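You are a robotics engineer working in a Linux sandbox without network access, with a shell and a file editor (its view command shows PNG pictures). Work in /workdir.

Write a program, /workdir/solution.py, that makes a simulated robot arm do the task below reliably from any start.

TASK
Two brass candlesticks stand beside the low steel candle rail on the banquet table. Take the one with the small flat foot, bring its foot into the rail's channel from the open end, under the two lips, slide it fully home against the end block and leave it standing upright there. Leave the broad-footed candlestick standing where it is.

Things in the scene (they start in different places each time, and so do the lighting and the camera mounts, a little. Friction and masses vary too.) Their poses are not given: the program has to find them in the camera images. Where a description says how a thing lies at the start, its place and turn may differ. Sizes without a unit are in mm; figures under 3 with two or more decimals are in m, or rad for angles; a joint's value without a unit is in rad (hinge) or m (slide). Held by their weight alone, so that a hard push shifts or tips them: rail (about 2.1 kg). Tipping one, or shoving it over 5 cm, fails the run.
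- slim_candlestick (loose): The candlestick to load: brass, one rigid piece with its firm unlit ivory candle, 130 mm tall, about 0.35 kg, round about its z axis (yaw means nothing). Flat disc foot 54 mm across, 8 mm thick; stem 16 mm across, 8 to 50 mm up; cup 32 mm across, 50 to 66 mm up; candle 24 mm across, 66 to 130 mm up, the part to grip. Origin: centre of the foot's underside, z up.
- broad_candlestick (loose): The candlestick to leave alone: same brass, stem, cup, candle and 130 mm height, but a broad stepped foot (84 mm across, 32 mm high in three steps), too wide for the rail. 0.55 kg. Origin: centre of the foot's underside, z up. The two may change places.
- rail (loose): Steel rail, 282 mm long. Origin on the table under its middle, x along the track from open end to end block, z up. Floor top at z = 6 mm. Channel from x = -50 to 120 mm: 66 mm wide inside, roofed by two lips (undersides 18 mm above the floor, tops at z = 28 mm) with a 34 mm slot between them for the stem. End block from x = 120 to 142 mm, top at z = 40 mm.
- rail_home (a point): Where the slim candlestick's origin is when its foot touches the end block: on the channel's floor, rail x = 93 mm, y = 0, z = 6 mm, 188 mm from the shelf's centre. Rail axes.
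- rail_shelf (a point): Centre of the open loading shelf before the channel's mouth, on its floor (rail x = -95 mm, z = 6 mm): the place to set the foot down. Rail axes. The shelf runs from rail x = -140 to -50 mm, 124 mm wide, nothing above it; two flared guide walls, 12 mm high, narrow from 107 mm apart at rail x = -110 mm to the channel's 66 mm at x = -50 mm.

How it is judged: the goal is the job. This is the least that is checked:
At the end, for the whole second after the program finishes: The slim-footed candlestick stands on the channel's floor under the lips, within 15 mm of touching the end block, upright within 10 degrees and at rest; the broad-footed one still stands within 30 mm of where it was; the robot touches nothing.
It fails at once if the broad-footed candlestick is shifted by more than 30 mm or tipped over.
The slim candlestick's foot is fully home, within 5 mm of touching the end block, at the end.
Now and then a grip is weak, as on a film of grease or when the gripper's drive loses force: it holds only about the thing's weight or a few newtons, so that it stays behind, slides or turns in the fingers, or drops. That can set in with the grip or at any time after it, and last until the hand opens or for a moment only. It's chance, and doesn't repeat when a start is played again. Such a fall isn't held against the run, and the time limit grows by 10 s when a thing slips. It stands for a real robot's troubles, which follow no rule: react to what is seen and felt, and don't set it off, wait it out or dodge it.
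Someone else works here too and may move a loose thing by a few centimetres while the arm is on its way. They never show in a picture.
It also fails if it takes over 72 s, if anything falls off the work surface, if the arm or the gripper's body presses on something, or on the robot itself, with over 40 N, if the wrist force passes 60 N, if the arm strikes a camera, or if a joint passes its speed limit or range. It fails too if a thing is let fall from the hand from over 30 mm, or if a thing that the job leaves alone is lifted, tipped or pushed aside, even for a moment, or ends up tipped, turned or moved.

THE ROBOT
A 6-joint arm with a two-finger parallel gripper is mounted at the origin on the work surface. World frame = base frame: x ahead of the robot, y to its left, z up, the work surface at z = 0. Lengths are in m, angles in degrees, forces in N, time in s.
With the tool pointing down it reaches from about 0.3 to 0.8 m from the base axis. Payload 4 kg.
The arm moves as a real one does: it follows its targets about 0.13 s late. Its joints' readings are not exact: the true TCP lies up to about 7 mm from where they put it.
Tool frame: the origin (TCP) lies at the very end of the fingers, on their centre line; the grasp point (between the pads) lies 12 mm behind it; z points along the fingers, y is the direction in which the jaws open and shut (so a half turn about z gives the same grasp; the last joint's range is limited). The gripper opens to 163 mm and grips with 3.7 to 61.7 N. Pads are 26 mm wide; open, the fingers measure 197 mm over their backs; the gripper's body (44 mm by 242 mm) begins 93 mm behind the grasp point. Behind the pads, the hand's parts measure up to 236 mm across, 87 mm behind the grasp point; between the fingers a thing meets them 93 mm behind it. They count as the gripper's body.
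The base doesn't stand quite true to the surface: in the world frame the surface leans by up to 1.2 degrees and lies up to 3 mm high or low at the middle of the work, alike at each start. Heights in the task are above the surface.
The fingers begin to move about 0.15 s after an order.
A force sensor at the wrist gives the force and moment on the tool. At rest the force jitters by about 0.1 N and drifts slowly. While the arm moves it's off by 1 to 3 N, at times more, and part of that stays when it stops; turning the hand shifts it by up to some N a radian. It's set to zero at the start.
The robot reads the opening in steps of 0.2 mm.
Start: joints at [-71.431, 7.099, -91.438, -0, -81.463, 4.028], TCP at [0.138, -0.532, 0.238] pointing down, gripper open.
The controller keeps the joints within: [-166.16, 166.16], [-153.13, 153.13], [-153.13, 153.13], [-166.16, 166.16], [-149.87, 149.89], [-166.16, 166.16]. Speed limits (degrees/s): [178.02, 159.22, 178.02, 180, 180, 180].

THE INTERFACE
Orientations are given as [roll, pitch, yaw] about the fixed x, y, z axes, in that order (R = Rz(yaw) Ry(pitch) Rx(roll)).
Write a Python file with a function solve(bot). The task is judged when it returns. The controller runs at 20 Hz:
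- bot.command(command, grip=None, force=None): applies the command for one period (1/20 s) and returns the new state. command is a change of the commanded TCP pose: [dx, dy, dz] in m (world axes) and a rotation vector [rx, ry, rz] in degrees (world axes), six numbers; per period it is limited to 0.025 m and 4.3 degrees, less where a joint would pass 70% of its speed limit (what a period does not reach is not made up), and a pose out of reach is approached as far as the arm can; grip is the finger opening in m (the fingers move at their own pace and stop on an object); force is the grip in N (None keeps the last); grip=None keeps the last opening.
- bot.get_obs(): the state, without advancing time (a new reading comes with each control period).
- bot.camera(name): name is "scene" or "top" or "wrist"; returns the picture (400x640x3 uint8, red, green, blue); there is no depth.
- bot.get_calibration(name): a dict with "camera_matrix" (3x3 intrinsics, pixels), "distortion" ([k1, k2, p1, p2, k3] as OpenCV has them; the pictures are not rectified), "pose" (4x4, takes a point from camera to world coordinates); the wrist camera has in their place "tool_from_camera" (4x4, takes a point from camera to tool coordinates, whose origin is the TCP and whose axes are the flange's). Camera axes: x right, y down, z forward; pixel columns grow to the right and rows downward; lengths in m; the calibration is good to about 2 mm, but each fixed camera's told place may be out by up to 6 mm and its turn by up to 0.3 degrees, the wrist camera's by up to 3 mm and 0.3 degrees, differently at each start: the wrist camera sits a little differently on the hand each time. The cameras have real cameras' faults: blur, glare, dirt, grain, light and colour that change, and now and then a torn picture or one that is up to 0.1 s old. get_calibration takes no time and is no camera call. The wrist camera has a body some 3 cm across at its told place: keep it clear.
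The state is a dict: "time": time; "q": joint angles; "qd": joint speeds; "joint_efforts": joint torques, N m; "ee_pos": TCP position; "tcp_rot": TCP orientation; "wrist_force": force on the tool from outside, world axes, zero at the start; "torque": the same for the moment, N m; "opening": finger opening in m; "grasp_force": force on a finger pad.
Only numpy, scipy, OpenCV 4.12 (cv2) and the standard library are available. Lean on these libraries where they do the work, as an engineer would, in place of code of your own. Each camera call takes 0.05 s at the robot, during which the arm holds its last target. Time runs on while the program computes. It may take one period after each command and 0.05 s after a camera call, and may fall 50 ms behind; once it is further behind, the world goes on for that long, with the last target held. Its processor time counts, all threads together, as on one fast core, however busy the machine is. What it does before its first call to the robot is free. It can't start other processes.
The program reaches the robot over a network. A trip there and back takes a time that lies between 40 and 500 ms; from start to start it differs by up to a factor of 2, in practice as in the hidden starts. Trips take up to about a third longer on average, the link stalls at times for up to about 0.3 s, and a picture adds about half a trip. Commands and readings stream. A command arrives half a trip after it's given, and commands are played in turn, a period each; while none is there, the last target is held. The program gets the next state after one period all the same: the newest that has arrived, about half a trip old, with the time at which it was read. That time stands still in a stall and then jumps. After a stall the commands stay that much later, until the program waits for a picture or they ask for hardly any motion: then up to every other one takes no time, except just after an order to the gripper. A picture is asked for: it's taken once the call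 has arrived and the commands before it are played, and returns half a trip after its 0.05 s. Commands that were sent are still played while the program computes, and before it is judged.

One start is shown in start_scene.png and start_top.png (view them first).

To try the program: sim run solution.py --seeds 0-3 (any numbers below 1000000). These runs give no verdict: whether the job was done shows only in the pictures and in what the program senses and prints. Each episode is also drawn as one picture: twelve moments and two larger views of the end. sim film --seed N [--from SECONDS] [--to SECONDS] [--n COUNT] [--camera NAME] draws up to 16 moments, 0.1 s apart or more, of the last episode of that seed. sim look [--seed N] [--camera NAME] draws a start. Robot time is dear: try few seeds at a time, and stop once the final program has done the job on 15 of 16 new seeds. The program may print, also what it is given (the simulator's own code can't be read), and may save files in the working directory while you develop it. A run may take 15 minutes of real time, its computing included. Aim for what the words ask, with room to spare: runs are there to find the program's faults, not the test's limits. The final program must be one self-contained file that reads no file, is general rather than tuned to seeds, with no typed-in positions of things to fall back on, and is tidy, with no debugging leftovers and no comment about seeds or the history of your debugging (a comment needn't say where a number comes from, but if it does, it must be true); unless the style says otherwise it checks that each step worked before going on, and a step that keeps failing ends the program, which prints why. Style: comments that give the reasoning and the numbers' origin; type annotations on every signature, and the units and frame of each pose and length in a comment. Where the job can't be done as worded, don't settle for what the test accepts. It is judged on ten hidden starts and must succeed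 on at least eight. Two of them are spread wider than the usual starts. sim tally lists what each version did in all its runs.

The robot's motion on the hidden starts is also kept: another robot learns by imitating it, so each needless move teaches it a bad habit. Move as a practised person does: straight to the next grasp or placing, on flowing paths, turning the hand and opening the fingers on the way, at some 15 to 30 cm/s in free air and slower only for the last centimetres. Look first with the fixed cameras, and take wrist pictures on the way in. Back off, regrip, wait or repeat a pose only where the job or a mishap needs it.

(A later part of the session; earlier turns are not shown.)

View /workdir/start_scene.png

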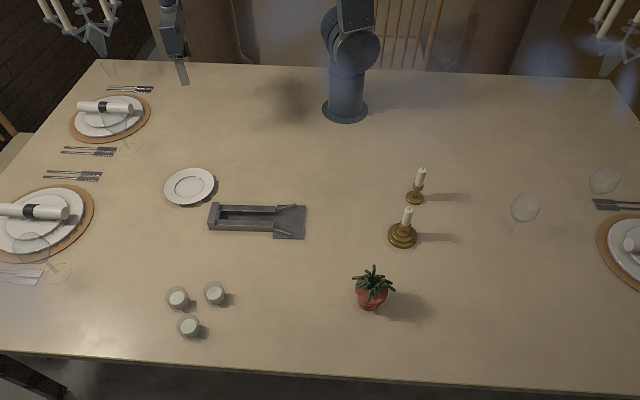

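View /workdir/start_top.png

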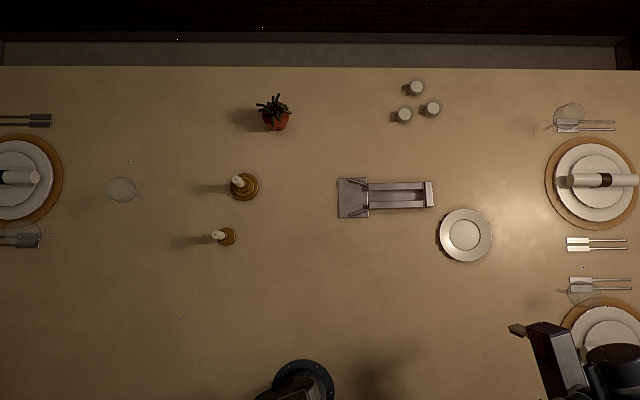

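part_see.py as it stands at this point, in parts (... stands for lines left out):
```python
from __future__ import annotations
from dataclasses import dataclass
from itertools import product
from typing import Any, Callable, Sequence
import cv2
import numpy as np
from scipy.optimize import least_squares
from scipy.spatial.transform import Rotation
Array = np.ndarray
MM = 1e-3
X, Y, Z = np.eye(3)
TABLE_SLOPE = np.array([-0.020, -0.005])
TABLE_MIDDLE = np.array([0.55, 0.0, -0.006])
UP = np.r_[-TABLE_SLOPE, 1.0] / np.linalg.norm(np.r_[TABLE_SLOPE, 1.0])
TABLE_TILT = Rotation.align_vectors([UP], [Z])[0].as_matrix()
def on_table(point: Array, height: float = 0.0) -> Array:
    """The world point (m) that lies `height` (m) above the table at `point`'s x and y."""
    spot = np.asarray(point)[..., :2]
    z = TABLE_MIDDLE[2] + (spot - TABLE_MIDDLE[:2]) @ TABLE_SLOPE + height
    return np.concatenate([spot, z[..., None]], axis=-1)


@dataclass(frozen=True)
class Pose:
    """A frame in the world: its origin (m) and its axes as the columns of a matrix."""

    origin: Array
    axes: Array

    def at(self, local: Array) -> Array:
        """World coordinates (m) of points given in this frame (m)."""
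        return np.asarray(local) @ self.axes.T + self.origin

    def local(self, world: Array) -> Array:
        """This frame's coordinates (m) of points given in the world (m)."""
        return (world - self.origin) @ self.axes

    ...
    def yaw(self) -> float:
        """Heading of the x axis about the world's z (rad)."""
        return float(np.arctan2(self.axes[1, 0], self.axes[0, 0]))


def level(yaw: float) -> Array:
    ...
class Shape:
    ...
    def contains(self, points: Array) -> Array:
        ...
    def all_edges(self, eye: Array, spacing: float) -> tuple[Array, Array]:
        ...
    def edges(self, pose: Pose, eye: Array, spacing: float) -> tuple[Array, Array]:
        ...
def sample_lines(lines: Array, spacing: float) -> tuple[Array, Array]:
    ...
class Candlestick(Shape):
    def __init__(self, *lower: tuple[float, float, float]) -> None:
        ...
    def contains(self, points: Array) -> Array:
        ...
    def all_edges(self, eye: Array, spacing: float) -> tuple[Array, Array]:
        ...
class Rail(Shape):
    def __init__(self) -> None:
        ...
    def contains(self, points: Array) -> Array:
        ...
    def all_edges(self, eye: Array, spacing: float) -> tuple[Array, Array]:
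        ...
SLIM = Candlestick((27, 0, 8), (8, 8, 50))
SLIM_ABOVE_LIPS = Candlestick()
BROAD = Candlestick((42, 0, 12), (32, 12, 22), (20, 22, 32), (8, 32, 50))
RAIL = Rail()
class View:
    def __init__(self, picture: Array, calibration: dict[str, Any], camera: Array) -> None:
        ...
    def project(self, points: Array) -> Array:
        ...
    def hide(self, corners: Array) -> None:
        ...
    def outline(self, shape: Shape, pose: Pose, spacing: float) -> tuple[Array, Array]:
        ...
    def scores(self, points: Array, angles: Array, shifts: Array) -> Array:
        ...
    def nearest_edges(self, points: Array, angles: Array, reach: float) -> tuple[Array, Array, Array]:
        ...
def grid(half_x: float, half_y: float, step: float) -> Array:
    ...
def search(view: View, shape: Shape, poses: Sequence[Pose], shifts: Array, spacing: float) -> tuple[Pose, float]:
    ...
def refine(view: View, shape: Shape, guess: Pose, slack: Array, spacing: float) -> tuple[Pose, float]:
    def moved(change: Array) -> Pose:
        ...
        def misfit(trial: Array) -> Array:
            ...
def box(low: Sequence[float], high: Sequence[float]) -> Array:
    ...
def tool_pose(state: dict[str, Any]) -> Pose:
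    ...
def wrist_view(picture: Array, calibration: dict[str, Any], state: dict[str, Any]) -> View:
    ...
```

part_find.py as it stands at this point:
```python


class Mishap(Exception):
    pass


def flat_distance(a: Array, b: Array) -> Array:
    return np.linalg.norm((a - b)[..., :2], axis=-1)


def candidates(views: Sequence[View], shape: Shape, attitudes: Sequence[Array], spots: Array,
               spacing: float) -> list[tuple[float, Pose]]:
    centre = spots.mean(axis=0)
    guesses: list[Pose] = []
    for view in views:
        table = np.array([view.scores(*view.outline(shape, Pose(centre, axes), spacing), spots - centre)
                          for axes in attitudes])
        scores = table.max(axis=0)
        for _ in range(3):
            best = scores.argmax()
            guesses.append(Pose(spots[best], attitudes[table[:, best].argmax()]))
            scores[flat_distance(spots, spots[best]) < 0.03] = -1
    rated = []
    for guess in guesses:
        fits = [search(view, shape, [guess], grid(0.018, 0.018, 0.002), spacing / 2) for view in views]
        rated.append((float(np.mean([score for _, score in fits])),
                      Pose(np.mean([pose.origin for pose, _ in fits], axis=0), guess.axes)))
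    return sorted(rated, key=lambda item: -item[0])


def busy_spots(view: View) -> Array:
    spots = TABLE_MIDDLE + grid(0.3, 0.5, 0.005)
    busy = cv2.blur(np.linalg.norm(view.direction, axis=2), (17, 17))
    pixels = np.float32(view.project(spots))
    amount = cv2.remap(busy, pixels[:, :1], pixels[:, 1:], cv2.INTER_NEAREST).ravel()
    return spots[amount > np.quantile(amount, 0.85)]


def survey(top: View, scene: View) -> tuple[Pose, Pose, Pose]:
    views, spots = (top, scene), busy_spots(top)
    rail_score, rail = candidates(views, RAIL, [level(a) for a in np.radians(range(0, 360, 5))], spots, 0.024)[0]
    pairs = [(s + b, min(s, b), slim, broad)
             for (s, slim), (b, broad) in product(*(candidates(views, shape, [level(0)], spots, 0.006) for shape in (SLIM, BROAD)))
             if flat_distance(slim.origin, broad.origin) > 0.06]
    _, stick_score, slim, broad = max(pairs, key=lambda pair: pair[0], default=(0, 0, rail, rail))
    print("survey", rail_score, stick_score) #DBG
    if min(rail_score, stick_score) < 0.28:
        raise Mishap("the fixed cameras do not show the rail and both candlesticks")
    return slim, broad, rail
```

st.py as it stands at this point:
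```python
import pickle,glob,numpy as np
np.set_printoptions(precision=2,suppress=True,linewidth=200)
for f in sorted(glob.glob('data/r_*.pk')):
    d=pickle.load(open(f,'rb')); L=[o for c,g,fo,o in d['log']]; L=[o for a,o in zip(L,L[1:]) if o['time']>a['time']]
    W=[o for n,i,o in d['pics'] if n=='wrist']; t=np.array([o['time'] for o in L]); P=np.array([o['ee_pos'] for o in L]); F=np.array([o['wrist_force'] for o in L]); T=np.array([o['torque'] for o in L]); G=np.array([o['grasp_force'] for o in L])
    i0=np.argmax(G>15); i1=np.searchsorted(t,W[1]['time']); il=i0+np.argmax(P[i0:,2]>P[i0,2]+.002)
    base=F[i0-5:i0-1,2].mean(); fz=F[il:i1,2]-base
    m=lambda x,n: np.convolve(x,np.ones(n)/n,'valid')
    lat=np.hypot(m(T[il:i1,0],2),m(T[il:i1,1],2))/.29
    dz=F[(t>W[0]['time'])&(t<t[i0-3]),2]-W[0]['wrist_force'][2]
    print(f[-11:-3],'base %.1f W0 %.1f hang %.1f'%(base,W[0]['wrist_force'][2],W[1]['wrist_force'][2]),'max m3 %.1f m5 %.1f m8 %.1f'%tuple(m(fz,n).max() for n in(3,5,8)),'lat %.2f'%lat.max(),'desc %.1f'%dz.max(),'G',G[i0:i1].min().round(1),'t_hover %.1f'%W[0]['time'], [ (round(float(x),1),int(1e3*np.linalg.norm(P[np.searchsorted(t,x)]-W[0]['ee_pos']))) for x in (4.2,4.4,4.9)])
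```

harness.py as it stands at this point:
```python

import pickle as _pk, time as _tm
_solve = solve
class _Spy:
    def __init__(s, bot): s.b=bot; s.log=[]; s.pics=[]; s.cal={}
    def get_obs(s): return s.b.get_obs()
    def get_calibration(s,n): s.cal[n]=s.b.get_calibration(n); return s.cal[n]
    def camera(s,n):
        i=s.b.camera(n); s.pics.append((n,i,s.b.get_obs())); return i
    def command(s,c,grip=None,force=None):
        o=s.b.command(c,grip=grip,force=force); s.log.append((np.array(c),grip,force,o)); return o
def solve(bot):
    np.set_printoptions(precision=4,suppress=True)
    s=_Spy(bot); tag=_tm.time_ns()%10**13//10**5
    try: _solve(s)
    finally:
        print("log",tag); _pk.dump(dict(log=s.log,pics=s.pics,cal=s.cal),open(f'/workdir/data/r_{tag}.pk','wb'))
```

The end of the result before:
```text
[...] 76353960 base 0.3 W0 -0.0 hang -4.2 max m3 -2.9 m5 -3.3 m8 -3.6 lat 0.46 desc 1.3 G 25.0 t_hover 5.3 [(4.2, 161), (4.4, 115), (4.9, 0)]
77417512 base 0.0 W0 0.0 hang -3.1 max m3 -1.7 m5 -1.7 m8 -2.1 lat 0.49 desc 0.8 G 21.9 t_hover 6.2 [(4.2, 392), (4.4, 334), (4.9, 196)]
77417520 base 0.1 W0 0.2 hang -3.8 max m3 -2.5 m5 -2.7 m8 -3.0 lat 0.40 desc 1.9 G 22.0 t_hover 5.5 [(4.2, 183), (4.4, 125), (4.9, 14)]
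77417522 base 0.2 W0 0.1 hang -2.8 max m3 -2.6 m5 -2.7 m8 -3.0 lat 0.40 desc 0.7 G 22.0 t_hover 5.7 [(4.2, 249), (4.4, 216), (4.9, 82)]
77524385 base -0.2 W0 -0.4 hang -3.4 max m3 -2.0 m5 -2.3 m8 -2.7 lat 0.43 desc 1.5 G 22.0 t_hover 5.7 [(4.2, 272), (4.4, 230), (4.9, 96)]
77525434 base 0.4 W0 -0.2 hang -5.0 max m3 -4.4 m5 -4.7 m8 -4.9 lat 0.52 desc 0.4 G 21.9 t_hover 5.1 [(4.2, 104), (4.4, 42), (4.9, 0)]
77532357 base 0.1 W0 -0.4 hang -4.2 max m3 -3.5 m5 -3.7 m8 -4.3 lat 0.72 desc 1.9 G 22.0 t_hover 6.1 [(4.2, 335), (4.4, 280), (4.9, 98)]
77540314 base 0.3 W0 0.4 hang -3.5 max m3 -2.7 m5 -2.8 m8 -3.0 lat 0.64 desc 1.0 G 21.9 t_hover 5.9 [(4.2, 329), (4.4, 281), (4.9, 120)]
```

```bash
cd /workdir; cat > src.py <<'E'
"""Load the slim candlestick into the candle rail.

The fixed cameras find the rail and both candlesticks. The hand takes the slim one by its candle,
carries it low around the broad one, sets it on the shelf, slides it home just clear of the floor
and lets go. Wrist pictures are taken over the candle, over the shelf and at the end.

Things are found by matching the edges of their known shapes, since light and colour change too
much for thresholds. The arm is stiff and its readings come late, so it never feels its way
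against anything rigidly: in each planned contact the candle gives way between the pads.

Units: m, rad, N and s; a table of figures followed by `* MM` is in mm. Points and poses are in
the world (base) frame unless a comment names another. A height is measured from the table.
"""
from __future__ import annotations

from dataclasses import dataclass
from itertools import product
from typing import Any, Callable, Sequence

import cv2
import numpy as np
from scipy.optimize import least_squares
from scipy.spatial.transform import Rotation

Array = np.ndarray
State = dict[str, Any]
Watch = Callable[[], bool]

MM = 1e-3
X, Y, Z = np.eye(3)

# The table's plane in the base frame, which is alike at each start. Measured by touching the shelf
# with the fingertips and by fitting the rail in wrist pictures; good to about 3 mm.
TABLE_MIDDLE = np.array([0.55, 0.0, -0.006])  # m, a point of the plane
TABLE_SLOPE = np.array([-0.020, -0.005])  # dz/dx, dz/dy
UP = np.r_[-TABLE_SLOPE, 1.0] / np.linalg.norm(np.r_[TABLE_SLOPE, 1.0])
TABLE_TILT = Rotation.align_vectors([UP], [Z])[0].as_matrix()

# From the task, in m; the last three in the rail's frame.
FOOT_RADIUS = 0.027
GRASP_POINT = 0.012  # behind the TCP
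FLOOR, SHELF_X, HOME_X = 0.006, -0.095, 0.093

# Heights and clearances, in m.
GRIP_HEIGHT = 0.079  # TCP over the foot's underside: low on the candle, yet 13 mm clear of the cup
HOVER_HEIGHT = 0.160  # TCP for a picture: 30 mm over the candles' tops
SEARCH_HEIGHT = 0.300  # TCP for a wider picture, when the candlestick is lost
CARRY_LIFT = 0.026  # foot in transit: 8 mm over the guide walls, and not far to fall
FLOAT = 0.003  # foot over the floor while sliding, of the 10 mm of play under the lips
BERTH = 0.095  # between the two candlesticks' axes in transit: both feet's radii and 26 mm
OPENING = 0.066  # 21 mm to spare on each side of the candle

# Grips, in N. As measured, FIRM lets the candle turn in the pads at about 3 N on the foot, too little
# to shift the rail; LIGHT still carries it, but lets it slide up through the pads at about 14 N.
FIRM, LIGHT = 22.0, 5.0
FOOT_LEVER = 0.29  # m from the wrist sensor to the held foot, from the ratio of moment to force

# Speeds, in m/s: in free air, loaded, in the channel, near things, just before a contact, feeling.
FAST, CARRY, SLIDE, NEAR, TOUCH, CREEP = 0.28, 0.19, 0.13, 0.11, 0.025, 0.007
TURN_RATE = 1.0  # rad/s, under the controller's 4.3 degrees a period
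PERIOD = 0.05  # s

# Edge scores (see View.scores). True matches were seen to score over 0.4 in the fixed cameras and
# mostly over 0.7 in the wrist camera.
SURVEY_SCORE, FAIR_SCORE, SURE_SCORE = 0.28, 0.48, 0.64

ATTEMPTS = 6
LAST_ATTEMPT_AT = 60.0  # s; a later one could not end within the time limit


class Mishap(Exception):
    """A step did not work; the message says how."""


# ---------------------------------------------------------------------------------------- geometry

@dataclass(frozen=True)
class Pose:
    """A frame in the world: its origin (m) and its axes as the columns of a matrix."""

    origin: Array
    axes: Array

    def at(self, local: Array | Sequence[float]) -> Array:
        """World coordinates (m) of points given in this frame (m)."""
        return np.asarray(local) @ self.axes.T + self.origin

    def local(self, world: Array) -> Array:
        """This frame's coordinates (m) of points given in the world (m)."""
        return (world - self.origin) @ self.axes

    @property
    def yaw(self) -> float:
        """Heading of the x axis about the world's z (rad)."""
        return float(np.arctan2(self.axes[1, 0], self.axes[0, 0]))

    @property
    def lean(self) -> float:
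        """Angle between the z axis and the table's normal (rad)."""
        return float(np.arccos(np.clip(self.axes[:, 2] @ UP, -1, 1)))


def on_table(point: Array, height: float = 0.0) -> Array:
    """The world point (m) that lies `height` (m) above the table at `point`'s x and y."""
    return np.r_[point[:2], TABLE_MIDDLE[2] + (point[:2] - TABLE_MIDDLE[:2]) @ TABLE_SLOPE + height]


def height_of(point: Array) -> float:
    """Height (m) of a world point (m) above the table."""
    return float(point[2] - on_table(point)[2])


def flat_distance(a: Array, b: Array) -> Array:
    """Distance (m) between world points (m) as seen from above."""
    return np.linalg.norm((a - b)[..., :2], axis=-1)


def wrap(angle: float) -> float:
    """The same angle (rad) within half a turn of zero."""
    return (angle + np.pi) % (2 * np.pi) - np.pi


def attitude(yaw: float, lean: float = 0.0) -> Array:
    """World axes of a thing on the table, turned by `yaw` and leaning that way by `lean` (rad)."""
    return TABLE_TILT @ Rotation.from_euler("ZY", [yaw, lean]).as_matrix()


def hand(tcp: Array, yaw: float) -> Pose:
    """Tool pose at a world point (m), pointing squarely at the table, its x axis at `yaw` (rad).

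    The last joint turns by about the yaw less the point's bearing; 150 degrees keeps it in range.
    """
    bearing = np.arctan2(tcp[1], tcp[0])
    twist = np.clip(wrap(yaw - bearing), -np.radians(150), np.radians(150))
    return Pose(tcp, attitude(bearing + twist) * (1, -1, -1))


def grid(half_x: float, half_y: float, step: float) -> Array:
    """World offsets (m) in the table's plane, up to the given distances (m) each way."""
    flat = lattice(*(np.arange(-half, half + step / 2, step) for half in (half_x, half_y)))
    return np.c_[flat, flat @ TABLE_SLOPE]


def lattice(*values: Array | Sequence[float]) -> Array:
    """Every combination of the given coordinates, one point to a row."""
    return np.stack(np.meshgrid(*values), axis=-1).reshape(-1, len(values))


def detour(start: Array, goal: Array, centre: Array, depth: int = 3) -> list[Array]:
    """World points (m) that lead from `start` to `goal` the short way around `centre`, BERTH away."""
    line = (goal - start)[:2]
    share = (centre - start)[:2] @ line / max(line @ line, 1e-9)
    away = (start - centre)[:2] + share * line
    if depth == 0 or not 0.02 < share < 0.98 or np.linalg.norm(away) > BERTH - MM:
        return [goal]
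    angle = np.arctan2(away[1], away[0])
    via = centre + BERTH * np.array([np.cos(angle), np.sin(angle), 0])
    return detour(start, via, centre, depth - 1) + detour(via, goal, centre, depth - 1)


# ------------------------------------------------------------------------------------------ shapes

class Shape:
    """A rigid thing as a camera sees it: its edges, less those that its own body hides."""

    def contains(self, points: Array) -> Array:
        """Which of the points (m, own frame) lie in something that blocks the view."""
        raise NotImplementedError

    def all_edges(self, eye: Array, spacing: float) -> tuple[Array, Array]:
        """Edge points `spacing` (m) apart and their tangents, for an eye; all in the own frame (m)."""
        raise NotImplementedError

    def edges(self, pose: Pose, eye: Array, spacing: float) -> tuple[Array, Array]:
        """World points (m) and tangents of the edges that a world eye (m) sees, `spacing` (m) apart."""
        eye = pose.local(eye)
        points, tangents = self.all_edges(eye, spacing)
        rays = eye - points
        rays /= np.linalg.norm(rays, axis=1, keepdims=True)
        steps = np.geomspace(1, 140, 22)[:, None] * MM
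        seen = ~self.contains(points[:, None] + rays[:, None] * steps).any(axis=1)
        return pose.at(points[seen]), tangents[seen] @ pose.axes.T


def sample_lines(lines: Array, spacing: float) -> tuple[Array, Array]:
    """Points about `spacing` (m) apart and their tangents on lines given by their two ends (m)."""
    points, tangents = [np.empty((0, 3))], [np.empty((0, 3))]
    for start, end in lines:
        length = np.linalg.norm(end - start)
        count = max(1, round(length / spacing))
        points.append(start + np.outer((np.arange(count) + 0.5) / count, end - start))
        tangents.append(np.tile((end - start) / length, (count, 1)))
    return np.vstack(points), np.vstack(tangents)


class Candlestick(Shape):
    """A stack of drums, each given as radius, bottom and top (mm), under the stem, cup and candle."""

    def __init__(self, *foot: tuple[float, float, float]) -> None:
        self.drums = np.array([*foot, (8, foot[-1][2], 50), (16, 50, 66), (12, 66, 130)]) * MM

    def contains(self, points: Array) -> Array:
        radius, z = np.hypot(points[..., 0], points[..., 1]), points[..., 2]
        return np.any([(radius < r - 0.2 * MM) & (low < z) & (z < high - 0.2 * MM)
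                       for r, low, high in self.drums], axis=0)

    def all_edges(self, eye: Array, spacing: float) -> tuple[Array, Array]:
        bearing, distance = np.arctan2(eye[1], eye[0]), np.hypot(eye[0], eye[1])
        points, tangents, sides = [], [], []
        for index, (radius, low, high) in enumerate(self.drums):
            angle = np.arange(0, 2 * np.pi, spacing / radius)
            ring = np.c_[np.cos(angle), np.sin(angle), np.zeros_like(angle)]
            overhangs = index == 0 or radius > self.drums[index - 1, 0]
            for z in (low, high) if overhangs else (high,):
                points.append(radius * ring + z * Z)
                tangents.append(np.cross(Z, ring))
            if distance > radius:  # the two lines along which the sight grazes the drum
                for graze in bearing + np.arccos(radius / distance) * np.array([-1, 1]):
                    sides.append([(radius * np.cos(graze), radius * np.sin(graze), z) for z in (low, high)])
        side_points, side_tangents = sample_lines(np.array(sides), spacing)
        return np.vstack(points + [side_points]), np.vstack(tangents + [side_tangents])


class LoadedCandlestick(Candlestick):
    """A candlestick in the channel, x along the rail: the lips hide its foot outside the slot."""

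    def contains(self, points: Array) -> Array:
        return super().contains(points) | (np.abs(points[..., 1]) > 16 * MM) & (points[..., 2] < 22 * MM)


class Rail(Shape):
    """The rail in its own frame. Its outer width and the walls' thickness are from wrist pictures."""

    def __init__(self) -> None:
        self.boxes = np.array([
            [(-140, -62, 0), (-50, 62, 6)], [(-50, -39, 0), (120, 39, 6)],  # shelf, floor
            [(-50, 33, 0), (120, 39, 28)], [(-50, -39, 0), (120, -33, 28)],  # sides
            [(-50, 17, 24), (120, 39, 28)], [(-50, -39, 24), (120, -17, 28)],  # lips
            [(120, -39, 0), (142, 39, 40)]]) * MM  # end block
        left_half = np.array([
            [(-140, 0, 6), (-140, 62, 6)], [(-140, 62, 6), (-50, 62, 6)], [(-50, 62, 6), (-50, 42, 6)],  # shelf
            [(-110, 53.5, 18), (-50, 33, 18)], [(-108, 59, 18), (-50, 39, 18)],  # guide wall
            [(-50, 17, 28), (-50, 39, 28)], [(-50, 17, 28), (120, 17, 28)],  # lip
            [(-50, 39, 28), (120, 39, 28)], [(-50, 39, 0), (142, 39, 0)],  # side
            [(120, 0, 40), (120, 39, 40)], [(120, 39, 40), (142, 39, 40)],  # end block
            [(142, 0, 40), (142, 39, 40)]]) * MM
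        self.lines = np.vstack([left_half, left_half * (1, -1, 1)])

    def contains(self, points: Array) -> Array:
        return np.any([((low + 0.1 * MM < points) & (points < high - 0.1 * MM)).all(axis=-1)
                       for low, high in self.boxes], axis=0)

    def all_edges(self, eye: Array, spacing: float) -> tuple[Array, Array]:
        return sample_lines(self.lines, spacing)

    def top(self, points: Array) -> float:
        """Height (m) of the highest part over or under any of the points (m, own frame); 0 if none."""
        x, y = points[:, 0], np.abs(points[:, 1])
        walls = (-112 * MM < x) & (x < -50 * MM) & (np.abs(y - (19 * MM - 0.34 * x)) < 6 * MM)
        tops = [high[2] for low, high in self.boxes
                if ((low[:2] < points[:, :2]) & (points[:, :2] < high[:2])).all(axis=1).any()]
        return max([18 * MM * walls.any(), *tops])


SLIM = Candlestick((27, 0, 8))
LOADED_SLIM = LoadedCandlestick((27, 0, 8))
BROAD = Candlestick((42, 0, 12), (32, 12, 22), (20, 22, 32))  # the upper steps' sizes are from pictures
RAIL = Rail()


# ------------------------------------------------------------------------------------------ vision

class View:
    """One picture, undistorted and reduced to the strength and direction of its edges."""

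    def __init__(self, picture: Array, calibration: dict[str, Any], camera: Array) -> None:
        """`camera` (4x4, m) takes camera coordinates to world coordinates."""
        matrix = np.asarray(calibration["camera_matrix"])
        self.eye = camera[:3, 3]
        self.projection = matrix @ np.linalg.inv(camera)[:3]
        picture = cv2.undistort(picture, matrix, np.asarray(calibration["distortion"]))
        # Logarithms make an edge as strong in shade as in light; hue counts for more than
        # brightness because a shadow's edge has little of it.
        shades = np.log(cv2.GaussianBlur(picture.astype(np.float32), (0, 0), 0.8) + 25)
        shades = cv2.transform(shades, np.float32([[1 / 3, 1 / 3, 1 / 3], [1, 0, -1], [0.5, -1, 0.5]]))
        dx, dy = cv2.Sobel(shades, -1, 1, 0, scale=1 / 8), cv2.Sobel(shades, -1, 0, 1, scale=1 / 8)
        xx, yy, xy = (cv2.transform(p, np.ones((1, 3))) for p in (dx * dx, dy * dy, dx * dy))
        self.grain = 6 * float(np.median((xx + yy)[::4, ::4])) + 1e-4
        # With the gradient's angle doubled, dark-to-light and light-to-dark edges are the same.
        self.edge = cv2.merge([xx - yy, 2 * xy])
        self.direction = cv2.GaussianBlur(self.edge / (xx + yy + self.grain)[..., None], (0, 0), 0.8)
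        self.clear = np.ones(picture.shape[:2], np.uint8)

    def project(self, points: Array) -> Array:
        """Pixels of world points (m)."""
        rays = points @ self.projection[:, :3].T + self.projection[:, 3]
        return rays[..., :2] / rays[..., 2:]

    def hide(self, corners: Array) -> None:
        """Ignore the part of the picture covered by the convex body with these world corners (m)."""
        cv2.fillConvexPoly(self.clear, cv2.convexHull(self.project(corners).astype(np.int32)), 0)
        self.direction *= self.clear[..., None]

    def outline(self, shape: Shape, pose: Pose, spacing: float) -> tuple[Array, Array]:
        """A shape's visible edge points (world, m) and their normals' angles in the picture (rad)."""
        points, tangents = shape.edges(pose, self.eye, spacing)
        along = self.project(points + MM * tangents) - self.project(points)
        return points, np.arctan2(along[:, 0], -along[:, 1])

    def scores(self, points: Array, angles: Array, shifts: Array) -> Array:
        """How well an outline fits after each world shift (m): 1 is perfect, 0 is chance."""
        rays = np.float32(points @ self.projection[:, :3].T + self.projection[:, 3])
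        moves = np.float32(shifts @ self.projection[:, :3].T)
        depth = moves[:, 2:] + rays[:, 2]
        u, v = (moves[:, :1] + rays[:, 0]) / depth, (moves[:, 1:2] + rays[:, 1]) / depth
        found = cv2.remap(self.direction, u, v, cv2.INTER_NEAREST).reshape(len(shifts), -1)
        seen = cv2.remap(self.clear, u, v, cv2.INTER_NEAREST).sum(axis=1)
        wanted = np.float32(np.c_[np.cos(2 * angles), np.sin(2 * angles)]).ravel()
        return found @ wanted / np.maximum(seen, 0.5 * len(points))  # up to half may be hidden

    def nearest_edges(self, points: Array, angles: Array, reach: float) -> tuple[Array, Array, Array]:
        """For each outline point: the best edge pixel within `reach` pixels, the normal and a weight."""
        normals = np.c_[np.cos(angles), np.sin(angles)]
        pixels = self.project(points)
        offsets = np.linspace(-reach, reach, 25)
        probes = np.float32(pixels[:, None] + normals[:, None] * offsets[:, None])
        edge = cv2.remap(self.edge, probes, None, cv2.INTER_LINEAR)
        strength = edge[..., 0] * np.cos(2 * angles)[:, None] + edge[..., 1] * np.sin(2 * angles)[:, None]
        inner = strength[:, 1:-1]
        peaks = np.where((inner >= strength[:, :-2]) & (inner >= strength[:, 2:]), inner.clip(0), 0)
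        best = (np.sqrt(peaks) * np.exp(-(offsets[1:-1] / reach) ** 2)).argmax(axis=1)
        peak = peaks[np.arange(len(points)), best]
        clear = cv2.remap(self.clear, probes, None, cv2.INTER_NEAREST).min(axis=1)
        return pixels + normals * offsets[best + 1, None], normals, clear * peak / (peak + 2 * self.grain)


Match = tuple[float, Pose]  # an edge score and the world pose that earned it


def best_of(matches: Sequence[Match]) -> Match:
    """The match with the highest score."""
    return max(matches, key=lambda match: match[0])


def search(view: View, shape: Shape, poses: Sequence[Pose], shifts: Array, spacing: float) -> Match:
    """The best of all poses under all world shifts (m), with edge points `spacing` (m) apart."""
    matches = []
    for pose in poses:
        scores = view.scores(*view.outline(shape, pose, spacing), shifts)
        matches.append((float(scores.max()), Pose(pose.origin + shifts[scores.argmax()], pose.axes)))
    return best_of(matches)


def candidates(views: Sequence[View], shape: Shape, attitudes: Sequence[Array], spots: Array,
               spacing: float) -> list[Match]:
    """Likely poses among widely spread world spots (m): each view's best three, rated by all views."""
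    centre = spots.mean(axis=0)
    matches = []
    for view in views:
        table = np.array([view.scores(*view.outline(shape, Pose(centre, axes), spacing), spots - centre)
                          for axes in attitudes])
        scores = table.max(axis=0)
        for _ in range(3):
            best = scores.argmax()
            scores[flat_distance(spots, spots[best]) < 0.03] = -1
            guess = Pose(spots[best], attitudes[table[:, best].argmax()])
            # Each view has its own say, as the fixed cameras were seen to differ by up to 17 mm.
            fits = [search(other, shape, [guess], grid(0.018, 0.018, 0.002), spacing / 2) for other in views]
            matches.append((float(np.mean([score for score, _ in fits])),
                            Pose(np.mean([pose.origin for _, pose in fits], axis=0), guess.axes)))
    return matches


def refine(view: View, shape: Shape, guess: Pose, shift: Sequence[float], turn: Sequence[float]) -> Match:
    """Fit a pose to a fraction of a pixel.

    `shift` (mm) and `turn` (degrees) say how far off the guess may be, along and about its own axes.
    """
    slack = np.r_[np.multiply(shift, MM), np.radians(turn)]

    def moved(change: Array) -> Pose:
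        """The guess after a change given in units of the slack."""
        return Pose(guess.at((change * slack)[:3]), guess.axes @ cv2.Rodrigues((change * slack)[3:])[0])

    def misfit(change: Array, local: Array, targets: Array, normals: Array, weights: Array) -> Array:
        """Pixels between the edge points (m, own frame) and their targets, then the cost of the change."""
        gaps = ((view.project(moved(change).at(local)) - targets) * normals).sum(axis=1)
        return np.r_[weights * gaps, 2 * change]

    fitted, pose = np.zeros(6), guess
    for reach in (4.0, 3.0, 2.0):
        points, angles = view.outline(shape, pose, 0.002)
        pairs = (pose.local(points), *view.nearest_edges(points, angles, reach))
        fitted = least_squares(misfit, fitted, args=pairs, loss="soft_l1", f_scale=0.5, ftol=1e-3).x
        pose = moved(fitted)
    return search(view, shape, [pose], np.zeros((1, 3)), 0.002)


def survey(top: View, scene: View) -> tuple[Pose, Pose, Pose]:
    """World poses of the slim and the broad candlestick and the rail, to about 1 cm."""
    spots = TABLE_MIDDLE + grid(0.3, 0.5, 0.005)  # about as far as the arm reaches
    # Bare table needs no search: keep the spots with the most edges around them.
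    pixels = np.float32(top.project(spots))
    busy = cv2.remap(cv2.blur(np.linalg.norm(top.direction, axis=2), (17, 17)),
                     pixels[:, :1], pixels[:, 1:], cv2.INTER_NEAREST).ravel()
    spots = spots[busy > np.quantile(busy, 0.8)]
    turns = [attitude(yaw) for yaw in np.radians(range(0, 360, 5))]
    rail_score, rail = best_of(candidates((top, scene), RAIL, turns, spots, 0.024))
    # The two candlesticks share their upper half, so they are told apart as a pair.
    slims, broads = (candidates((top, scene), shape, [attitude(0)], spots, 0.006) for shape in (SLIM, BROAD))
    pairs = [(slim, broad) for slim, broad in product(slims, broads)
             if flat_distance(slim[1].origin, broad[1].origin) > 0.06
             and min(slim[0], broad[0]) > SURVEY_SCORE]
    if rail_score < SURVEY_SCORE or not pairs:
        raise Mishap("the fixed cameras do not show the rail and both candlesticks")
    slim, broad = max(pairs, key=lambda pair: pair[0][0] + pair[1][0])
    print("survey", rail_score, slim[0], broad[0])  #DBG
    return slim[1], broad[1], rail


def find_rail(view: View, guess: Pose) -> Pose:
    """The rail's world pose in a wrist picture, even if it was moved a few centimetres from `guess`."""
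    turns = [Pose(guess.origin, attitude(guess.yaw + turn)) for turn in np.radians(range(-18, 19, 3))]
    _, rail = search(view, RAIL, turns, grid(0.06, 0.06, 0.003), 0.012)
    score, rail = refine(view, RAIL, rail, (20, 20, 5), (0.15, 0.15, 6))
    print("rail", score, guess.local(rail.origin), np.degrees(rail.yaw - guess.yaw))  #DBG
    if score < FAIR_SCORE:
        raise Mishap("the wrist camera does not show the rail")
    return rail


def find_loaded(view: View, rail: Pose, first_x: float) -> Match:
    """The slim candlestick standing in the channel, between rail x = `first_x` (m) and home."""
    shifts = lattice(np.arange(first_x - HOME_X, 0.004, MM), np.arange(-7, 8) * MM, [0]) @ rail.axes.T
    _, slim = search(view, LOADED_SLIM, [Pose(rail.at([HOME_X, 0, FLOOR]), rail.axes)], shifts, 0.003)
    return refine(view, LOADED_SLIM, slim, (20, 20, 0.5), (0.15, 0.15, 0))


def find_slim(view: View, spots: Array, rail: Pose) -> Pose:
    """The loose slim candlestick's world pose, at one of the table's spots (m) or in the channel."""
    _, slim = best_of(candidates([view], SLIM, [attitude(0)], spots, 0.004))
    matches = [refine(view, SLIM, slim, (20, 20, 1), (0.3, 0.3, 0))]
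    if matches[0][0] < SURE_SCORE:  # after a slip it may be in the channel, leaning or lying
        matches.append(find_loaded(view, rail, -0.07))
        leaning = [attitude(*angles) for angles in np.radians(lattice(range(0, 360, 30), (6, 12, 19)))]
        # Lying, it rests on its foot's rim and its candle's tip, so its axis dips by 7 degrees.
        lying = [attitude(yaw, np.radians(97)) for yaw in np.radians(range(0, 360, 4))]
        for attitudes, height in ((leaning, 0.009), (lying, 0.028)):
            _, slim = best_of(candidates([view], SLIM, attitudes, spots + height * Z, 0.007))
            matches.append(refine(view, SLIM, slim, (10, 10, 10), (4, 4, 0)))
    print("slim", [(round(s, 2), p.origin, round(np.degrees(p.lean))) for s, p in matches])  #DBG
    score, slim = best_of(matches)
    if score < FAIR_SCORE:
        raise Mishap("the wrist camera does not show the slim candlestick")
    return slim


def find_held(view: View, tool: Pose, shape: Shape) -> Pose:
    """World pose of the candlestick in the fingers, where it can slide and turn about the jaws' axis."""
    poses = []
    for turn in np.radians(range(-66, 67, 3)):
        axes = tool.axes * (1, -1, -1) @ Rotation.from_euler("y", turn).as_matrix()
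        poses.append(Pose(tool.at(-GRASP_POINT * Z) - (GRIP_HEIGHT + GRASP_POINT) * axes[:, 2], axes))
    shifts = lattice(np.arange(-15, 16, 1.5), np.arange(-4.5, 5, 1.5), np.arange(-8, 33, 2)) * MM
    _, held = search(view, shape, poses, shifts @ tool.axes.T, 0.006)
    score, held = refine(view, shape, held, (5, 5, 3), (1, 3, 0))
    print("held", score, tool.local(held.origin), np.degrees(held.lean))  #DBG
    if score < FAIR_SCORE:
        raise Mishap("the wrist camera does not show the candlestick in the fingers")
    return held


# --------------------------------------------------------------------------------------------- arm

def never() -> bool:
    """The watch that stops nothing."""
    return False


def tool_pose(state: State) -> Pose:
    """The tool's world pose in a state."""
    axes = Rotation.from_euler("xyz", state["tcp_rot"], degrees=True).as_matrix()
    return Pose(np.asarray(state["ee_pos"]), axes)


def wrist_view(picture: Array, calibration: dict[str, Any], state: State) -> View:
    """A wrist picture taken in the given state, with the fingers and the hand's body masked."""
    tool = tool_pose(state)
    flange = np.vstack([np.c_[tool.axes, tool.origin], (0, 0, 0, 1)])
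    view = View(picture, calibration, flange @ calibration["tool_from_camera"])
    pad = state["opening"] / 2 / MM
    finger = lattice((-15, 15), (pad + 1, pad + 20), (-100, 0)) * MM  # tool frame, as is the body
    body = lattice((-22, 22), (-121, 121), (-120, -103)) * MM
    for part in (finger, finger * (1, -1, 1), body):
        view.hide(tool.at(part))
    return view


class Arm:
    """Smooth moves, pictures and recent readings."""

    def __init__(self, bot: Any) -> None:
        self.bot = bot
        self.states: list[State] = [bot.get_obs()]
        self.target = self.tool  # the commanded tool pose

    @property
    def state(self) -> State:
        """The newest state, which is about half a network trip old."""
        return self.states[-1]

    @property
    def tool(self) -> Pose:
        """The tool's world pose in the newest state."""
        return tool_pose(self.state)

    def upward_force(self, count: int) -> float:
        """Upward force on the tool (N), averaged over the last `count` readings."""
        return float(np.mean([state["wrist_force"][2] for state in self.states[-count:]]))

    def foot_force(self) -> Array:
        """Level world force (N) on the held foot, from the moment, which is far steadier in motion."""
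        moment = np.mean([state["torque"] for state in self.states[-2:]], axis=0)
        return np.cross(Z, moment) / FOOT_LEVER

    def holds_candle(self) -> bool:
        """Whether the fingers are about the candle's 24 mm apart."""
        return 0.020 < self.state["opening"] < 0.028

    def step(self, pose: Pose, grip: float | None = None, force: float | None = None) -> None:
        """Command a world tool pose for one period, and optionally an opening (m) and a grip (N)."""
        turn = Rotation.from_matrix(pose.axes @ self.target.axes.T).as_rotvec(degrees=True)
        state = self.bot.command(np.r_[pose.origin - self.target.origin, turn], grip=grip, force=force)
        self.target = pose
        if state["time"] > self.state["time"]:  # a stalled link repeats its last state
            self.states.append(state)

    def wait(self, seconds: float, until: Watch = never) -> bool:
        """Hold still until the watch fires, for `seconds` at most; returns whether it did."""
        for _ in range(round(seconds / PERIOD)):
            if until():
                return True
            self.step(self.target)
        return until()

    def move(self, legs: Sequence[tuple[Pose, float]], blend: float, until: Watch = never,
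             grip: float | None = None, force: float | None = None) -> bool:
        """Pass through world tool poses, each at its own speed (m/s); returns whether the watch fired.

        Averaging the straight legs over `blend` (s) rounds the corners and eases the start and stop.
        """
        start = self.target
        knots, times = [np.r_[start.origin, 0, 0, 0]], [0.0]
        for pose, speed in legs:
            knots.append(np.r_[pose.origin, Rotation.from_matrix(pose.axes @ start.axes.T).as_rotvec()])
            length, angle = np.linalg.norm((knots[-1] - knots[-2]).reshape(2, 3), axis=1)
            times.append(times[-1] + max(length / speed, angle / TURN_RATE, 1e-3))
        window = np.hanning(round(blend / PERIOD) + 2)[1:-1]
        clock = np.arange(2 - len(window), np.ceil(times[-1] / PERIOD) + len(window)) * PERIOD
        path = np.transpose([np.convolve(np.interp(clock, times, column), window / window.sum(), "valid")
                             for column in np.transpose(knots)])
        for knot in path:
            self.step(Pose(knot[:3], Rotation.from_rotvec(knot[3:]).as_matrix() @ start.axes), grip, force)
            grip = force = None
            if until():
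                return True
        return False

    def open(self, opening: float) -> None:
        """Open the fingers to `opening` (m) and wait until they are clear of the candle."""
        self.step(self.target, opening, FIRM)
        if not self.wait(2.0, lambda: self.state["opening"] > 0.03):
            raise Mishap("the fingers do not open")

    def fixed_view(self, name: str) -> View:
        """A picture from a fixed camera."""
        calibration = self.bot.get_calibration(name)
        return View(self.bot.camera(name), calibration, np.asarray(calibration["pose"]))

    def look(self) -> View:
        """A wrist picture, once the arm has caught up with its target."""
        self.wait(0.15)
        picture = self.bot.camera("wrist")
        self.states.append(self.bot.get_obs())
        self.target = self.tool  # later moves start from where the arm is, so that its sag cancels
        return wrist_view(picture, self.bot.get_calibration("wrist"), self.state)


# --------------------------------------------------------------------------------------------- job

class Job:
    """The steps of the task. Each checks its own result and raises a Mishap if it went wrong."""

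    def __init__(self, arm: Arm) -> None:
        self.arm = arm
        self.slim, self.broad, self.rail = survey(arm.fixed_view("top"), arm.fixed_view("scene"))
        self.foot = np.zeros(3)  # the held foot's centre in the tool frame (m), as the wrist camera sees it
        self.empty_force = 0.0  # upward force reading (N) with nothing in the hand
        self.reach = 0.07  # how far (m) the slim candlestick may be from where it was last seen

    def attempt(self) -> None:
        """Do the job from wherever the slim candlestick is."""
        self.approach()
        if self.slim.lean > np.radians(45):
            self.stand_up()
            self.approach()
        on_track = self.on_track()
        self.grasp()
        if on_track:
            self.check_hold(self.arm.look(), hanging=False)
        else:
            self.carry()
            self.set_down()
        self.slide()
        self.check_home()

    def ground(self, point: Array) -> float:
        """Height (m) of what a foot would stand on at a world point (m): the rail's floor or the table."""
        return min(RAIL.top(self.rail.local(point)[None]), FLOOR)

    def on_track(self) -> bool:
        """Whether the slim candlestick stands flat between the guide walls or in the channel."""
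        x, y, _ = self.rail.local(self.slim.origin)
        return -0.125 < x < HOME_X + 0.01 and abs(y) < 0.025 and self.slim.lean < np.radians(4)

    def finger_room(self, tool: Pose, radius: float) -> float:
        """Gap (m) between the open fingers and the broad candlestick, where it is of `radius` (m)."""
        x, y, _ = np.abs(tool.local(self.broad.origin))
        return float(np.hypot(max(x - 0.013, 0), max(y - OPENING / 2 - 0.017, 0))) - radius

    def grasp_yaw(self) -> float:
        """The rail's yaw (rad), so that the camera looks up the track, unless the broad one is too near."""
        yaws = self.rail.yaw + np.radians([0, 15, -15, 30, -30, 45, -45])
        return max(yaws, key=lambda yaw: min(self.finger_room(hand(self.slim.origin, yaw), 0.016), 0.022))

    def look_from(self, height: float, reach: float) -> None:
        """Find the slim candlestick from a TCP `height` (m) above it, up to `reach` (m) from its last place."""
        arm = self.arm
        legs = [(hand(on_table(self.slim.at(0.06 * Z), height), self.grasp_yaw()), FAST)]
        if height_of(arm.target.origin) < HOVER_HEIGHT - 0.01:  # first get clear of the candles
            legs.insert(0, (Pose(on_table(arm.target.origin, HOVER_HEIGHT), arm.target.axes), CARRY))
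        arm.move(legs, 0.6, grip=OPENING)
        view = arm.look()
        # The broad one may have been moved too, and the slim one's outline fits it fairly well.
        spots = on_table(self.slim.origin) + grid(reach, reach, 0.003)
        near_broad = self.broad.origin + grid(0.06, 0.06, 0.003)
        score, broad = best_of(candidates([view], BROAD, [attitude(0)], np.vstack([spots, near_broad]), 0.006))
        print("broad", score, broad.origin - self.broad.origin)  #DBG
        if score > 0.55:  # the slim one stays under this
            self.broad = broad
        self.slim = find_slim(view, spots[flat_distance(spots, self.broad.origin) > 0.06], self.rail)

    def approach(self) -> None:
        """Go over the slim candlestick and see exactly where it is."""
        try:
            self.look_from(HOVER_HEIGHT, self.reach)
        except Mishap:
            self.look_from(SEARCH_HEIGHT, 0.24)
            self.look_from(HOVER_HEIGHT, 0.07)
        self.reach = 0.15  # a later approach follows a mishap, which can leave it further off

    def close_on(self, tool: Pose, force: float) -> None:
        """Come down to a world tool pose from above and grip the candle with `force` (N)."""
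        arm = self.arm
        self.empty_force = arm.upward_force(1)
        above = Pose(on_table(tool.origin, HOVER_HEIGHT - 0.012), tool.axes)
        if arm.move([(above, NEAR), (Pose(tool.origin + 0.012 * UP, tool.axes), CARRY), (tool, NEAR / 2)], 0.35,
                    lambda: arm.upward_force(1) - self.empty_force > 8):
            raise Mishap("the fingers met something on the way down")
        arm.step(tool, 0.0, force)
        arm.wait(1.5, lambda: arm.state["grasp_force"] > 0.6 * force or arm.state["opening"] < 0.015)
        if not arm.holds_candle() or arm.state["grasp_force"] < 0.6 * force:
            raise Mishap("the fingers did not get a firm hold of the candle")

    def grasp(self) -> None:
        """Take the standing candlestick by its candle."""
        foot_height = self.ground(self.slim.origin) + FOOT_RADIUS * np.sin(self.slim.lean)
        candle = self.slim.at(0.1 * Z)
        self.close_on(hand(on_table(candle, foot_height + GRIP_HEIGHT), self.grasp_yaw()), FIRM)

    def grip_lost(self) -> bool:
        """Whether the candle has left the fingers or their firm grip has gone."""
        return not self.arm.holds_candle() or self.arm.state["grasp_force"] < 0.4 * FIRM

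    def weight_missing(self, count: int) -> bool:
        """Whether the last `count` readings lack the 3.4 N weight; in motion they showed 1.7 N at least."""
        return self.arm.upward_force(count) > self.empty_force - 1.1

    def check_hold(self, view: View, hanging: bool) -> None:
        """Check that the candlestick sits in the fingers as it was taken, and note where its foot is."""
        tool = self.arm.tool
        if self.grip_lost():
            raise Mishap("the grip was lost")
        held = find_held(view, tool, SLIM if hanging else self.slim_shape())
        self.foot = tool.local(held.origin)
        if held.lean > np.radians(5) or self.foot[2] > GRIP_HEIGHT + 0.010 or hanging and self.weight_missing(1):
            raise Mishap("the candlestick slipped in the fingers")

    def slim_shape(self) -> Shape:
        """How the candlestick in the hand shows: whole, or with its foot under the lips."""
        x, y, _ = self.rail.local(self.arm.tool.origin)
        return LOADED_SLIM if -0.05 < x < HOME_X + 0.02 and abs(y) < 0.02 else SLIM

    def carry_legs(self) -> list[tuple[Pose, float]]:
        """The way up, around the broad candlestick and over the shelf, turning to the rail's yaw."""
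        start = self.arm.target
        # Stopping 20 mm short of the shelf's centre leaves room for a rail that has been moved.
        route = [start.origin, *detour(start.origin, self.rail.at((SHELF_X - 0.02) * X), self.broad.origin)]
        swept = np.vstack([np.linspace(a, b, 10) for a, b in zip(route, route[1:])])[:, None]
        swept = (swept + grid(FOOT_RADIUS, FOOT_RADIUS, 0.009)).reshape(-1, 3)
        lift = max(CARRY_LIFT, RAIL.top(self.rail.local(swept)) + 0.008)
        gone = np.cumsum([0, *(flat_distance(a, b) for a, b in zip(route, route[1:]))])
        yaws = start.yaw + wrap(self.rail.yaw - start.yaw) * gone / max(gone[-1], MM)
        return [(hand(on_table(point, GRIP_HEIGHT + lift), yaw), CARRY if index else 0.08)
                for index, (point, yaw) in enumerate(zip(route, yaws))]

    def carry(self) -> None:
        """Bring the candlestick over the shelf and measure its foot and the rail in one picture.

        In one picture, the errors of the camera's mount and of the arm's readings cancel.
        """
        arm = self.arm
        lifted, unloaded = height_of(arm.target.origin) + 0.002, arm.foot_force()

        def slipping() -> bool:
            """Whether the grip has gone, the weight is missing in the air or the foot drags."""
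            aloft = all(height_of(state["ee_pos"]) > lifted for state in arm.states[-5:])
            dragging = np.linalg.norm(arm.foot_force() - unloaded) > 1.2  # free motion gave up to 0.8 N
            return self.grip_lost() or aloft and (self.weight_missing(5) or dragging)

        for _ in range(3):
            alarm = arm.move(self.carry_legs(), 0.5, slipping)
            view = arm.look()
            self.check_hold(view, hanging=True)
            if not alarm:
                rail = find_rail(view, self.rail)
                self.rail = Pose(on_table(rail.origin), attitude(rail.yaw))
                return
            arm.wait(0.25)  # the hold is good after all: let the alarming readings pass
        raise Mishap("the candlestick keeps catching on something")

    def along(self, x: float, rise: float) -> Pose:
        """World tool pose with the held foot on the track at rail `x` (m), `rise` (m) over the floor."""
        foot = self.rail.at([x, 0, FLOOR + rise])
        axes = hand(foot, self.rail.yaw).axes
        return Pose(foot - axes @ np.r_[self.foot[:2], GRIP_HEIGHT], axes)

    def set_down(self) -> None:
        """Set the foot on the shelf with a light grip; the touch gives the floor's true height."""
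        arm = self.arm
        hanging = arm.upward_force(1)

        def landed() -> bool:
            """Whether the shelf has taken over most of the weight."""
            return arm.upward_force(2) - hanging > 2.2

        arm.move([(self.along(SHELF_X, 0.018), NEAR), (self.along(SHELF_X, 0.003), NEAR),
                  (self.along(SHELF_X, -0.0015), TOUCH)], 0.25, force=LIGHT)
        if not (arm.wait(0.5, landed) or arm.move([(self.along(SHELF_X, -0.009), CREEP)], 0.1, landed)
                or arm.wait(0.5, landed)):
            raise Mishap("the foot did not land on the shelf")
        if not arm.holds_candle() or arm.tool.origin[2] > self.along(SHELF_X, 0.008).origin[2]:
            raise Mishap("the candlestick slipped or caught on the way down to the shelf")

    def foot_x(self) -> float:
        """Rail x (m) of the held foot, going by the arm's readings."""
        return float(self.rail.local(self.arm.tool.at(self.foot))[0])

    def slide(self) -> None:
        """Slide the foot from where it stands to the end block, and let go.

        It floats just off the floor, since friction there would tilt it in the pads.
        """
        arm = self.arm
        start = self.foot_x()
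        floor = float((arm.tool.origin - self.along(start, 0).origin) @ UP)
        print("floor", floor, arm.state["time"])  #DBG

        def resistance() -> float:
            """Force (N) against the foot along the track."""
            return float(-arm.foot_force() @ self.rail.axes[:, 0])

        def stopped() -> bool:
            """Whether the grip has gone or the foot has met something, once it is off the floor."""
            return self.foot_x() > start + 0.015 and (self.grip_lost() or resistance() > 1.8)

        def touching() -> bool:
            """Whether the foot presses on the end block; at rest the reading is within about 0.3 N."""
            return self.foot_x() > HOME_X - 0.005 and resistance() > 0.9

        def ended() -> bool:
            """Whether there is reason to push no further."""
            return touching() or stopped()

        rise = floor + FLOAT
        legs = [(self.along(start, rise), 0.04), (self.along(max(start, HOME_X - 0.008), rise), SLIDE),
                (self.along(HOME_X + 0.001, rise), TOUCH)]
        if not (arm.move(legs, 0.3, stopped, force=FIRM) or arm.wait(0.5, ended)):
            arm.move([(self.along(HOME_X + 0.006, rise), CREEP)], 0.1, ended)
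        print("home", self.foot_x(), resistance(), arm.state["time"])  #DBG
        if self.grip_lost() or self.foot_x() < HOME_X - 0.008:
            raise Mishap("the candlestick slipped or stuck on its way along the track")
        arm.move([(Pose(arm.target.origin - (FLOAT + MM) * UP, arm.target.axes), TOUCH)], 0.15, force=LIGHT)
        arm.open(OPENING)

    def check_home(self) -> None:
        """Withdraw up and back, which brings the camera right over the end block's face, and look."""
        arm = self.arm
        self.slim = Pose(self.rail.at([HOME_X, 0, FLOOR]), self.rail.axes)
        arm.move([(Pose(on_table(self.rail.at(0.04 * X), HOVER_HEIGHT), arm.target.axes), CARRY)], 0.35)
        view = arm.look()
        rail = find_rail(view, self.rail)
        self.rail = Pose(on_table(rail.origin), attitude(rail.yaw))
        score, slim = find_loaded(view, rail, 0.04)
        gap = HOME_X - rail.local(slim.origin)[0]
        print("end", score, rail.local(slim.origin))  #DBG
        if score < FAIR_SCORE or gap > 0.0035:  # 5 mm are allowed, less the picture's error
            raise Mishap("the candlestick is not seen standing against the end block")
        print(f"Done: the slim candlestick stands {max(gap, 0) / MM:.1f} mm from the end block.")

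    def right(self, stick: Pose) -> None:
        """Rock the held candlestick (world pose) upright on its foot's rim, turning in a light grip."""
        arm, tool = self.arm, self.arm.target
        hinge = np.cross(stick.axes[:, 2], UP)
        hinge /= max(np.linalg.norm(hinge), 1e-9)
        rim = stick.origin + FOOT_RADIUS * np.cross(hinge, stick.axes[:, 2]) * -1
        drop = max(height_of(rim) - self.ground(rim) - 0.002, 0) * UP
        pivot = tool.at(-GRASP_POINT * Z)
        arc = [rim - drop + Rotation.from_rotvec(angle * hinge).apply(pivot - rim) + tool.origin - pivot
               for angle in np.linspace(0, stick.lean, 8)]
        arm.move([(Pose(arc[0], tool.axes), NEAR / 2)], 0.15)
        arm.move([(Pose(point, tool.axes), NEAR) for point in arc], 0.3, force=LIGHT)
        arm.wait(0.2)
        self.slim = Pose(on_table(arm.target.origin), attitude(0))

    def stand_up(self) -> None:
        """Stand the fallen candlestick on its foot."""
        candle, axis = self.slim.at(0.1 * Z), self.slim.axes[:, 2]
        yaw = np.arctan2(axis[1], axis[0])
        bearing = np.arctan2(candle[1], candle[0])
        tool = hand(candle, min((yaw, yaw + np.pi), key=lambda way: abs(wrap(way - bearing))))
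        # The fingertips reach below the candle's axis, but stay 6 mm off whatever is under them.
        tips = tool.at(lattice((-16, 0, 16), np.arange(-52, 53, 4), [0]) * MM)
        tip_height = max(height_of(candle) - GRASP_POINT, RAIL.top(self.rail.local(tips)) + 0.006)
        if tip_height > height_of(candle) + 0.002 or self.finger_room(tool, 0.042) < 0.004:
            raise Mishap("the candlestick has fallen where the fingers cannot get at it")
        self.close_on(Pose(on_table(candle, tip_height), tool.axes), LIGHT)
        self.right(self.slim)
        self.arm.open(OPENING)

    def let_go(self) -> None:
        """After a mishap, leave whatever is in the fingers standing; opening also ends a weak grip."""
        arm = self.arm
        if arm.state["opening"] > 0.04:
            return
        view = arm.look()
        self.slim = Pose(on_table(arm.tool.origin), attitude(0))
        if arm.holds_candle():
            try:
                held = find_held(view, arm.tool, self.slim_shape())
            except Mishap:  # take it to hang as it was gripped
                held = Pose(arm.tool.at(GRIP_HEIGHT * Z), attitude(0))
            self.right(held)
        arm.open(OPENING)


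def solve(bot: Any) -> None:
    """Load the slim candlestick, starting again from where things are after each mishap."""
    arm, job = Arm(bot), None
    for _ in range(ATTEMPTS):
        try:
            if job is None:
                job = Job(arm)
            else:
                job.let_go()
            if arm.state["time"] > LAST_ATTEMPT_AT:
                break
            job.attempt()
            return
        except Mishap as mishap:
            print(f"At {arm.state['time']:.1f} s {mishap}.")
    if job is not None:
        job.let_go()
    print("Giving up: the steps named above keep failing.")
E
sed -i 's/tag=_tm.time_ns()%10\*\*13\/\/10\*\*5/tag=_tm.time_ns()%10**13\/\/10**3/' harness.py
cat > t4.py <<'E'
from src import *
import pickle,glob,time
np.set_printoptions(precision=4,suppress=True)
for f in sorted(glob.glob('data/r_*.pk')):
    d=pickle.load(open(f,'rb')); print(f); t=[time.process_time()]
    s,b,r=survey(*[View(i,d['cal'][n],d['cal'][n]['pose']) for n,i,o in d['pics'][:2]]); t.append(time.process_time())
    W=[(wrist_view(i,d['cal'][n],o),tool_pose(o)) for n,i,o in d['pics'][2:]]
    v=W[0][0]; spots=s.origin+grid(.07,.07,.003)
    print('broad',best_of(candidates([v],BROAD,[attitude(0)],b.origin+grid(.06,.06,.003),.006))[0],'on slim',search(v,BROAD,[s],grid(.03,.03,.002),.003)[0])
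    find_slim(v,spots[flat_distance(spots,b.origin)>.06],r); t.append(time.process_time())
    find_held(*W[1],SLIM); r=find_rail(W[1][0],r); t.append(time.process_time())
    r=find_rail(W[2][0],Pose(on_table(r.origin),attitude(r.yaw))); sc,p=find_loaded(W[2][0],r,.04); print('end',sc,r.local(p.origin),np.diff(t))
E
OMP_NUM_THREADS=1 OPENBLAS_NUM_THREADS=1 python3 t4.py
```

```text
data/r_76353867.pk
survey 0.7125772902183609 0.5088057953884089 0.5772020742917798
broad 0.7783355243389423 on slim 0.31113433837890625
slim [(0.76, array([ 0.5116,  0.2528, -0.0086]), 0)]
held 0.816971421907734 [ 0.0021 -0.0003  0.0763] 0.8255744698629257
rail 0.8008572639675315 [-0.0002 -0.0024  0.0024] -1.788387268812771
rail 0.763192578620717 [-0.0228  0.0012  0.0024] -0.06603480312877134
end 0.44651902429589396 [ 0.0548 -0.0028  0.006 ] [0.9603 0.0997 0.2831]
data/r_76353872.pk
survey 0.736814074982607 0.5816337038041387 0.5852120335472053
broad 0.7143076218686625 on slim 0.27624539546328836
slim [(0.75, array([ 0.5473,  0.2848, -0.011 ]), 1)]
held 0.8458430224125928 [ 0.0005 -0.0013  0.0805] 0.5393175453666891
rail 0.8076261298601017 [ 0.0032 -0.0046  0.0007] 0.13047045749338274
rail 0.7927682768038617 [-0.0015  0.0008  0.    ] -0.18317963700613696
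end 0.7181230285357981 [ 0.0912 -0.0016  0.0057] [0.9506 0.1134 0.3341]
data/r_76353927.pk
survey 0.612852821887379 0.5189693278078762 0.4089623354793934
broad 0.6888971665326287 on slim 0.32489611462848944
slim [(0.77, array([ 0.6009,  0.194 , -0.0138]), 1)]
held 0.8070567234810152 [ 0.0008 -0.0002  0.0818] 1.4271014827497317
rail 0.8195384760012572 [0.0002 0.0004 0.0019] -2.5617458228223686
rail 0.833331203673093 [-0.0019 -0.0002  0.0003] -0.07997989853392411
end 0.7216377978054982 [ 0.0912 -0.001   0.0036] [0.8268 0.0958 0.326 ]
data/r_76353960.pk
survey 0.6523087192589129 0.5184641286521328 0.5117892025035685
broad 0.7398710430793043 on slim 0.2592666905100753
slim [(0.78, array([ 0.5357,  0.1451, -0.0092]), 0)]
held 0.8178928473056891 [ 0.0006 -0.      0.083 ] 1.352811674219516
rail 0.7866982727758846 [ 0.0039 -0.0021  0.0005] 0.5963677488208753
rail 0.657301629608001 [-0.0227  0.001  -0.0022] 0.22975167157032325
end 0.45920234751478534 [ 0.0861 -0.0004  0.0061] [0.932  0.0929 0.3391]
data/r_77417512.pk
survey 0.6503671458069707 0.4438988296170572 0.48658702871893755
broad 0.6381602600543168 on slim 0.2664114269245067
slim [(0.77, array([ 0.537 ,  0.2526, -0.0116]), 1)]
held 0.7586408229689524 [ 0.0007 -0.      0.0819] 0.9632352918509908
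rail 0.8077088110408208 [ 0.0025 -0.0034 -0.0002] -0.35887181794281936
rail 0.8045090895432693 [-0.0003  0.0011 -0.0007] -0.19017615203836047
end 0.7494001568488355 [ 0.0891 -0.0013  0.0024] [0.9441 0.096  0.3515]
data/r_77417520.pk
survey 0.6047281345850986 0.4953102044820224 0.4719493645394105
broad 0.5990031074075138 on slim 0.22679242855165063
slim [(0.51, array([ 0.4939,  0.2124, -0.0069]), 0), (0.0, array([0.5412, 0.0024, 0.0002]), 0), (0.43, array([ 0.489 ,  0.2066, -0.0001]), 5), (0.24, array([0.554 , 0.2361, 0.0212]), 97)]
held 0.3446164463841638 [-0.0257 -0.0011  0.0743] 21.116886554423616
Traceback (most recent call last):
  File "/workdir/t4.py", line 11, in <module>
    find_held(*W[1],SLIM); r=find_rail(W[1][0],r); t.append(time.process_time())
    ~~~~~~~~~^^^^^^^^^^^^
  File "/workdir/src.py", line 469, in find_held
    raise Mishap("the wrist camera does not show the candlestick in the fingers")
src.Mishap: the wrist camera does not show the candlestick in the fingers
```

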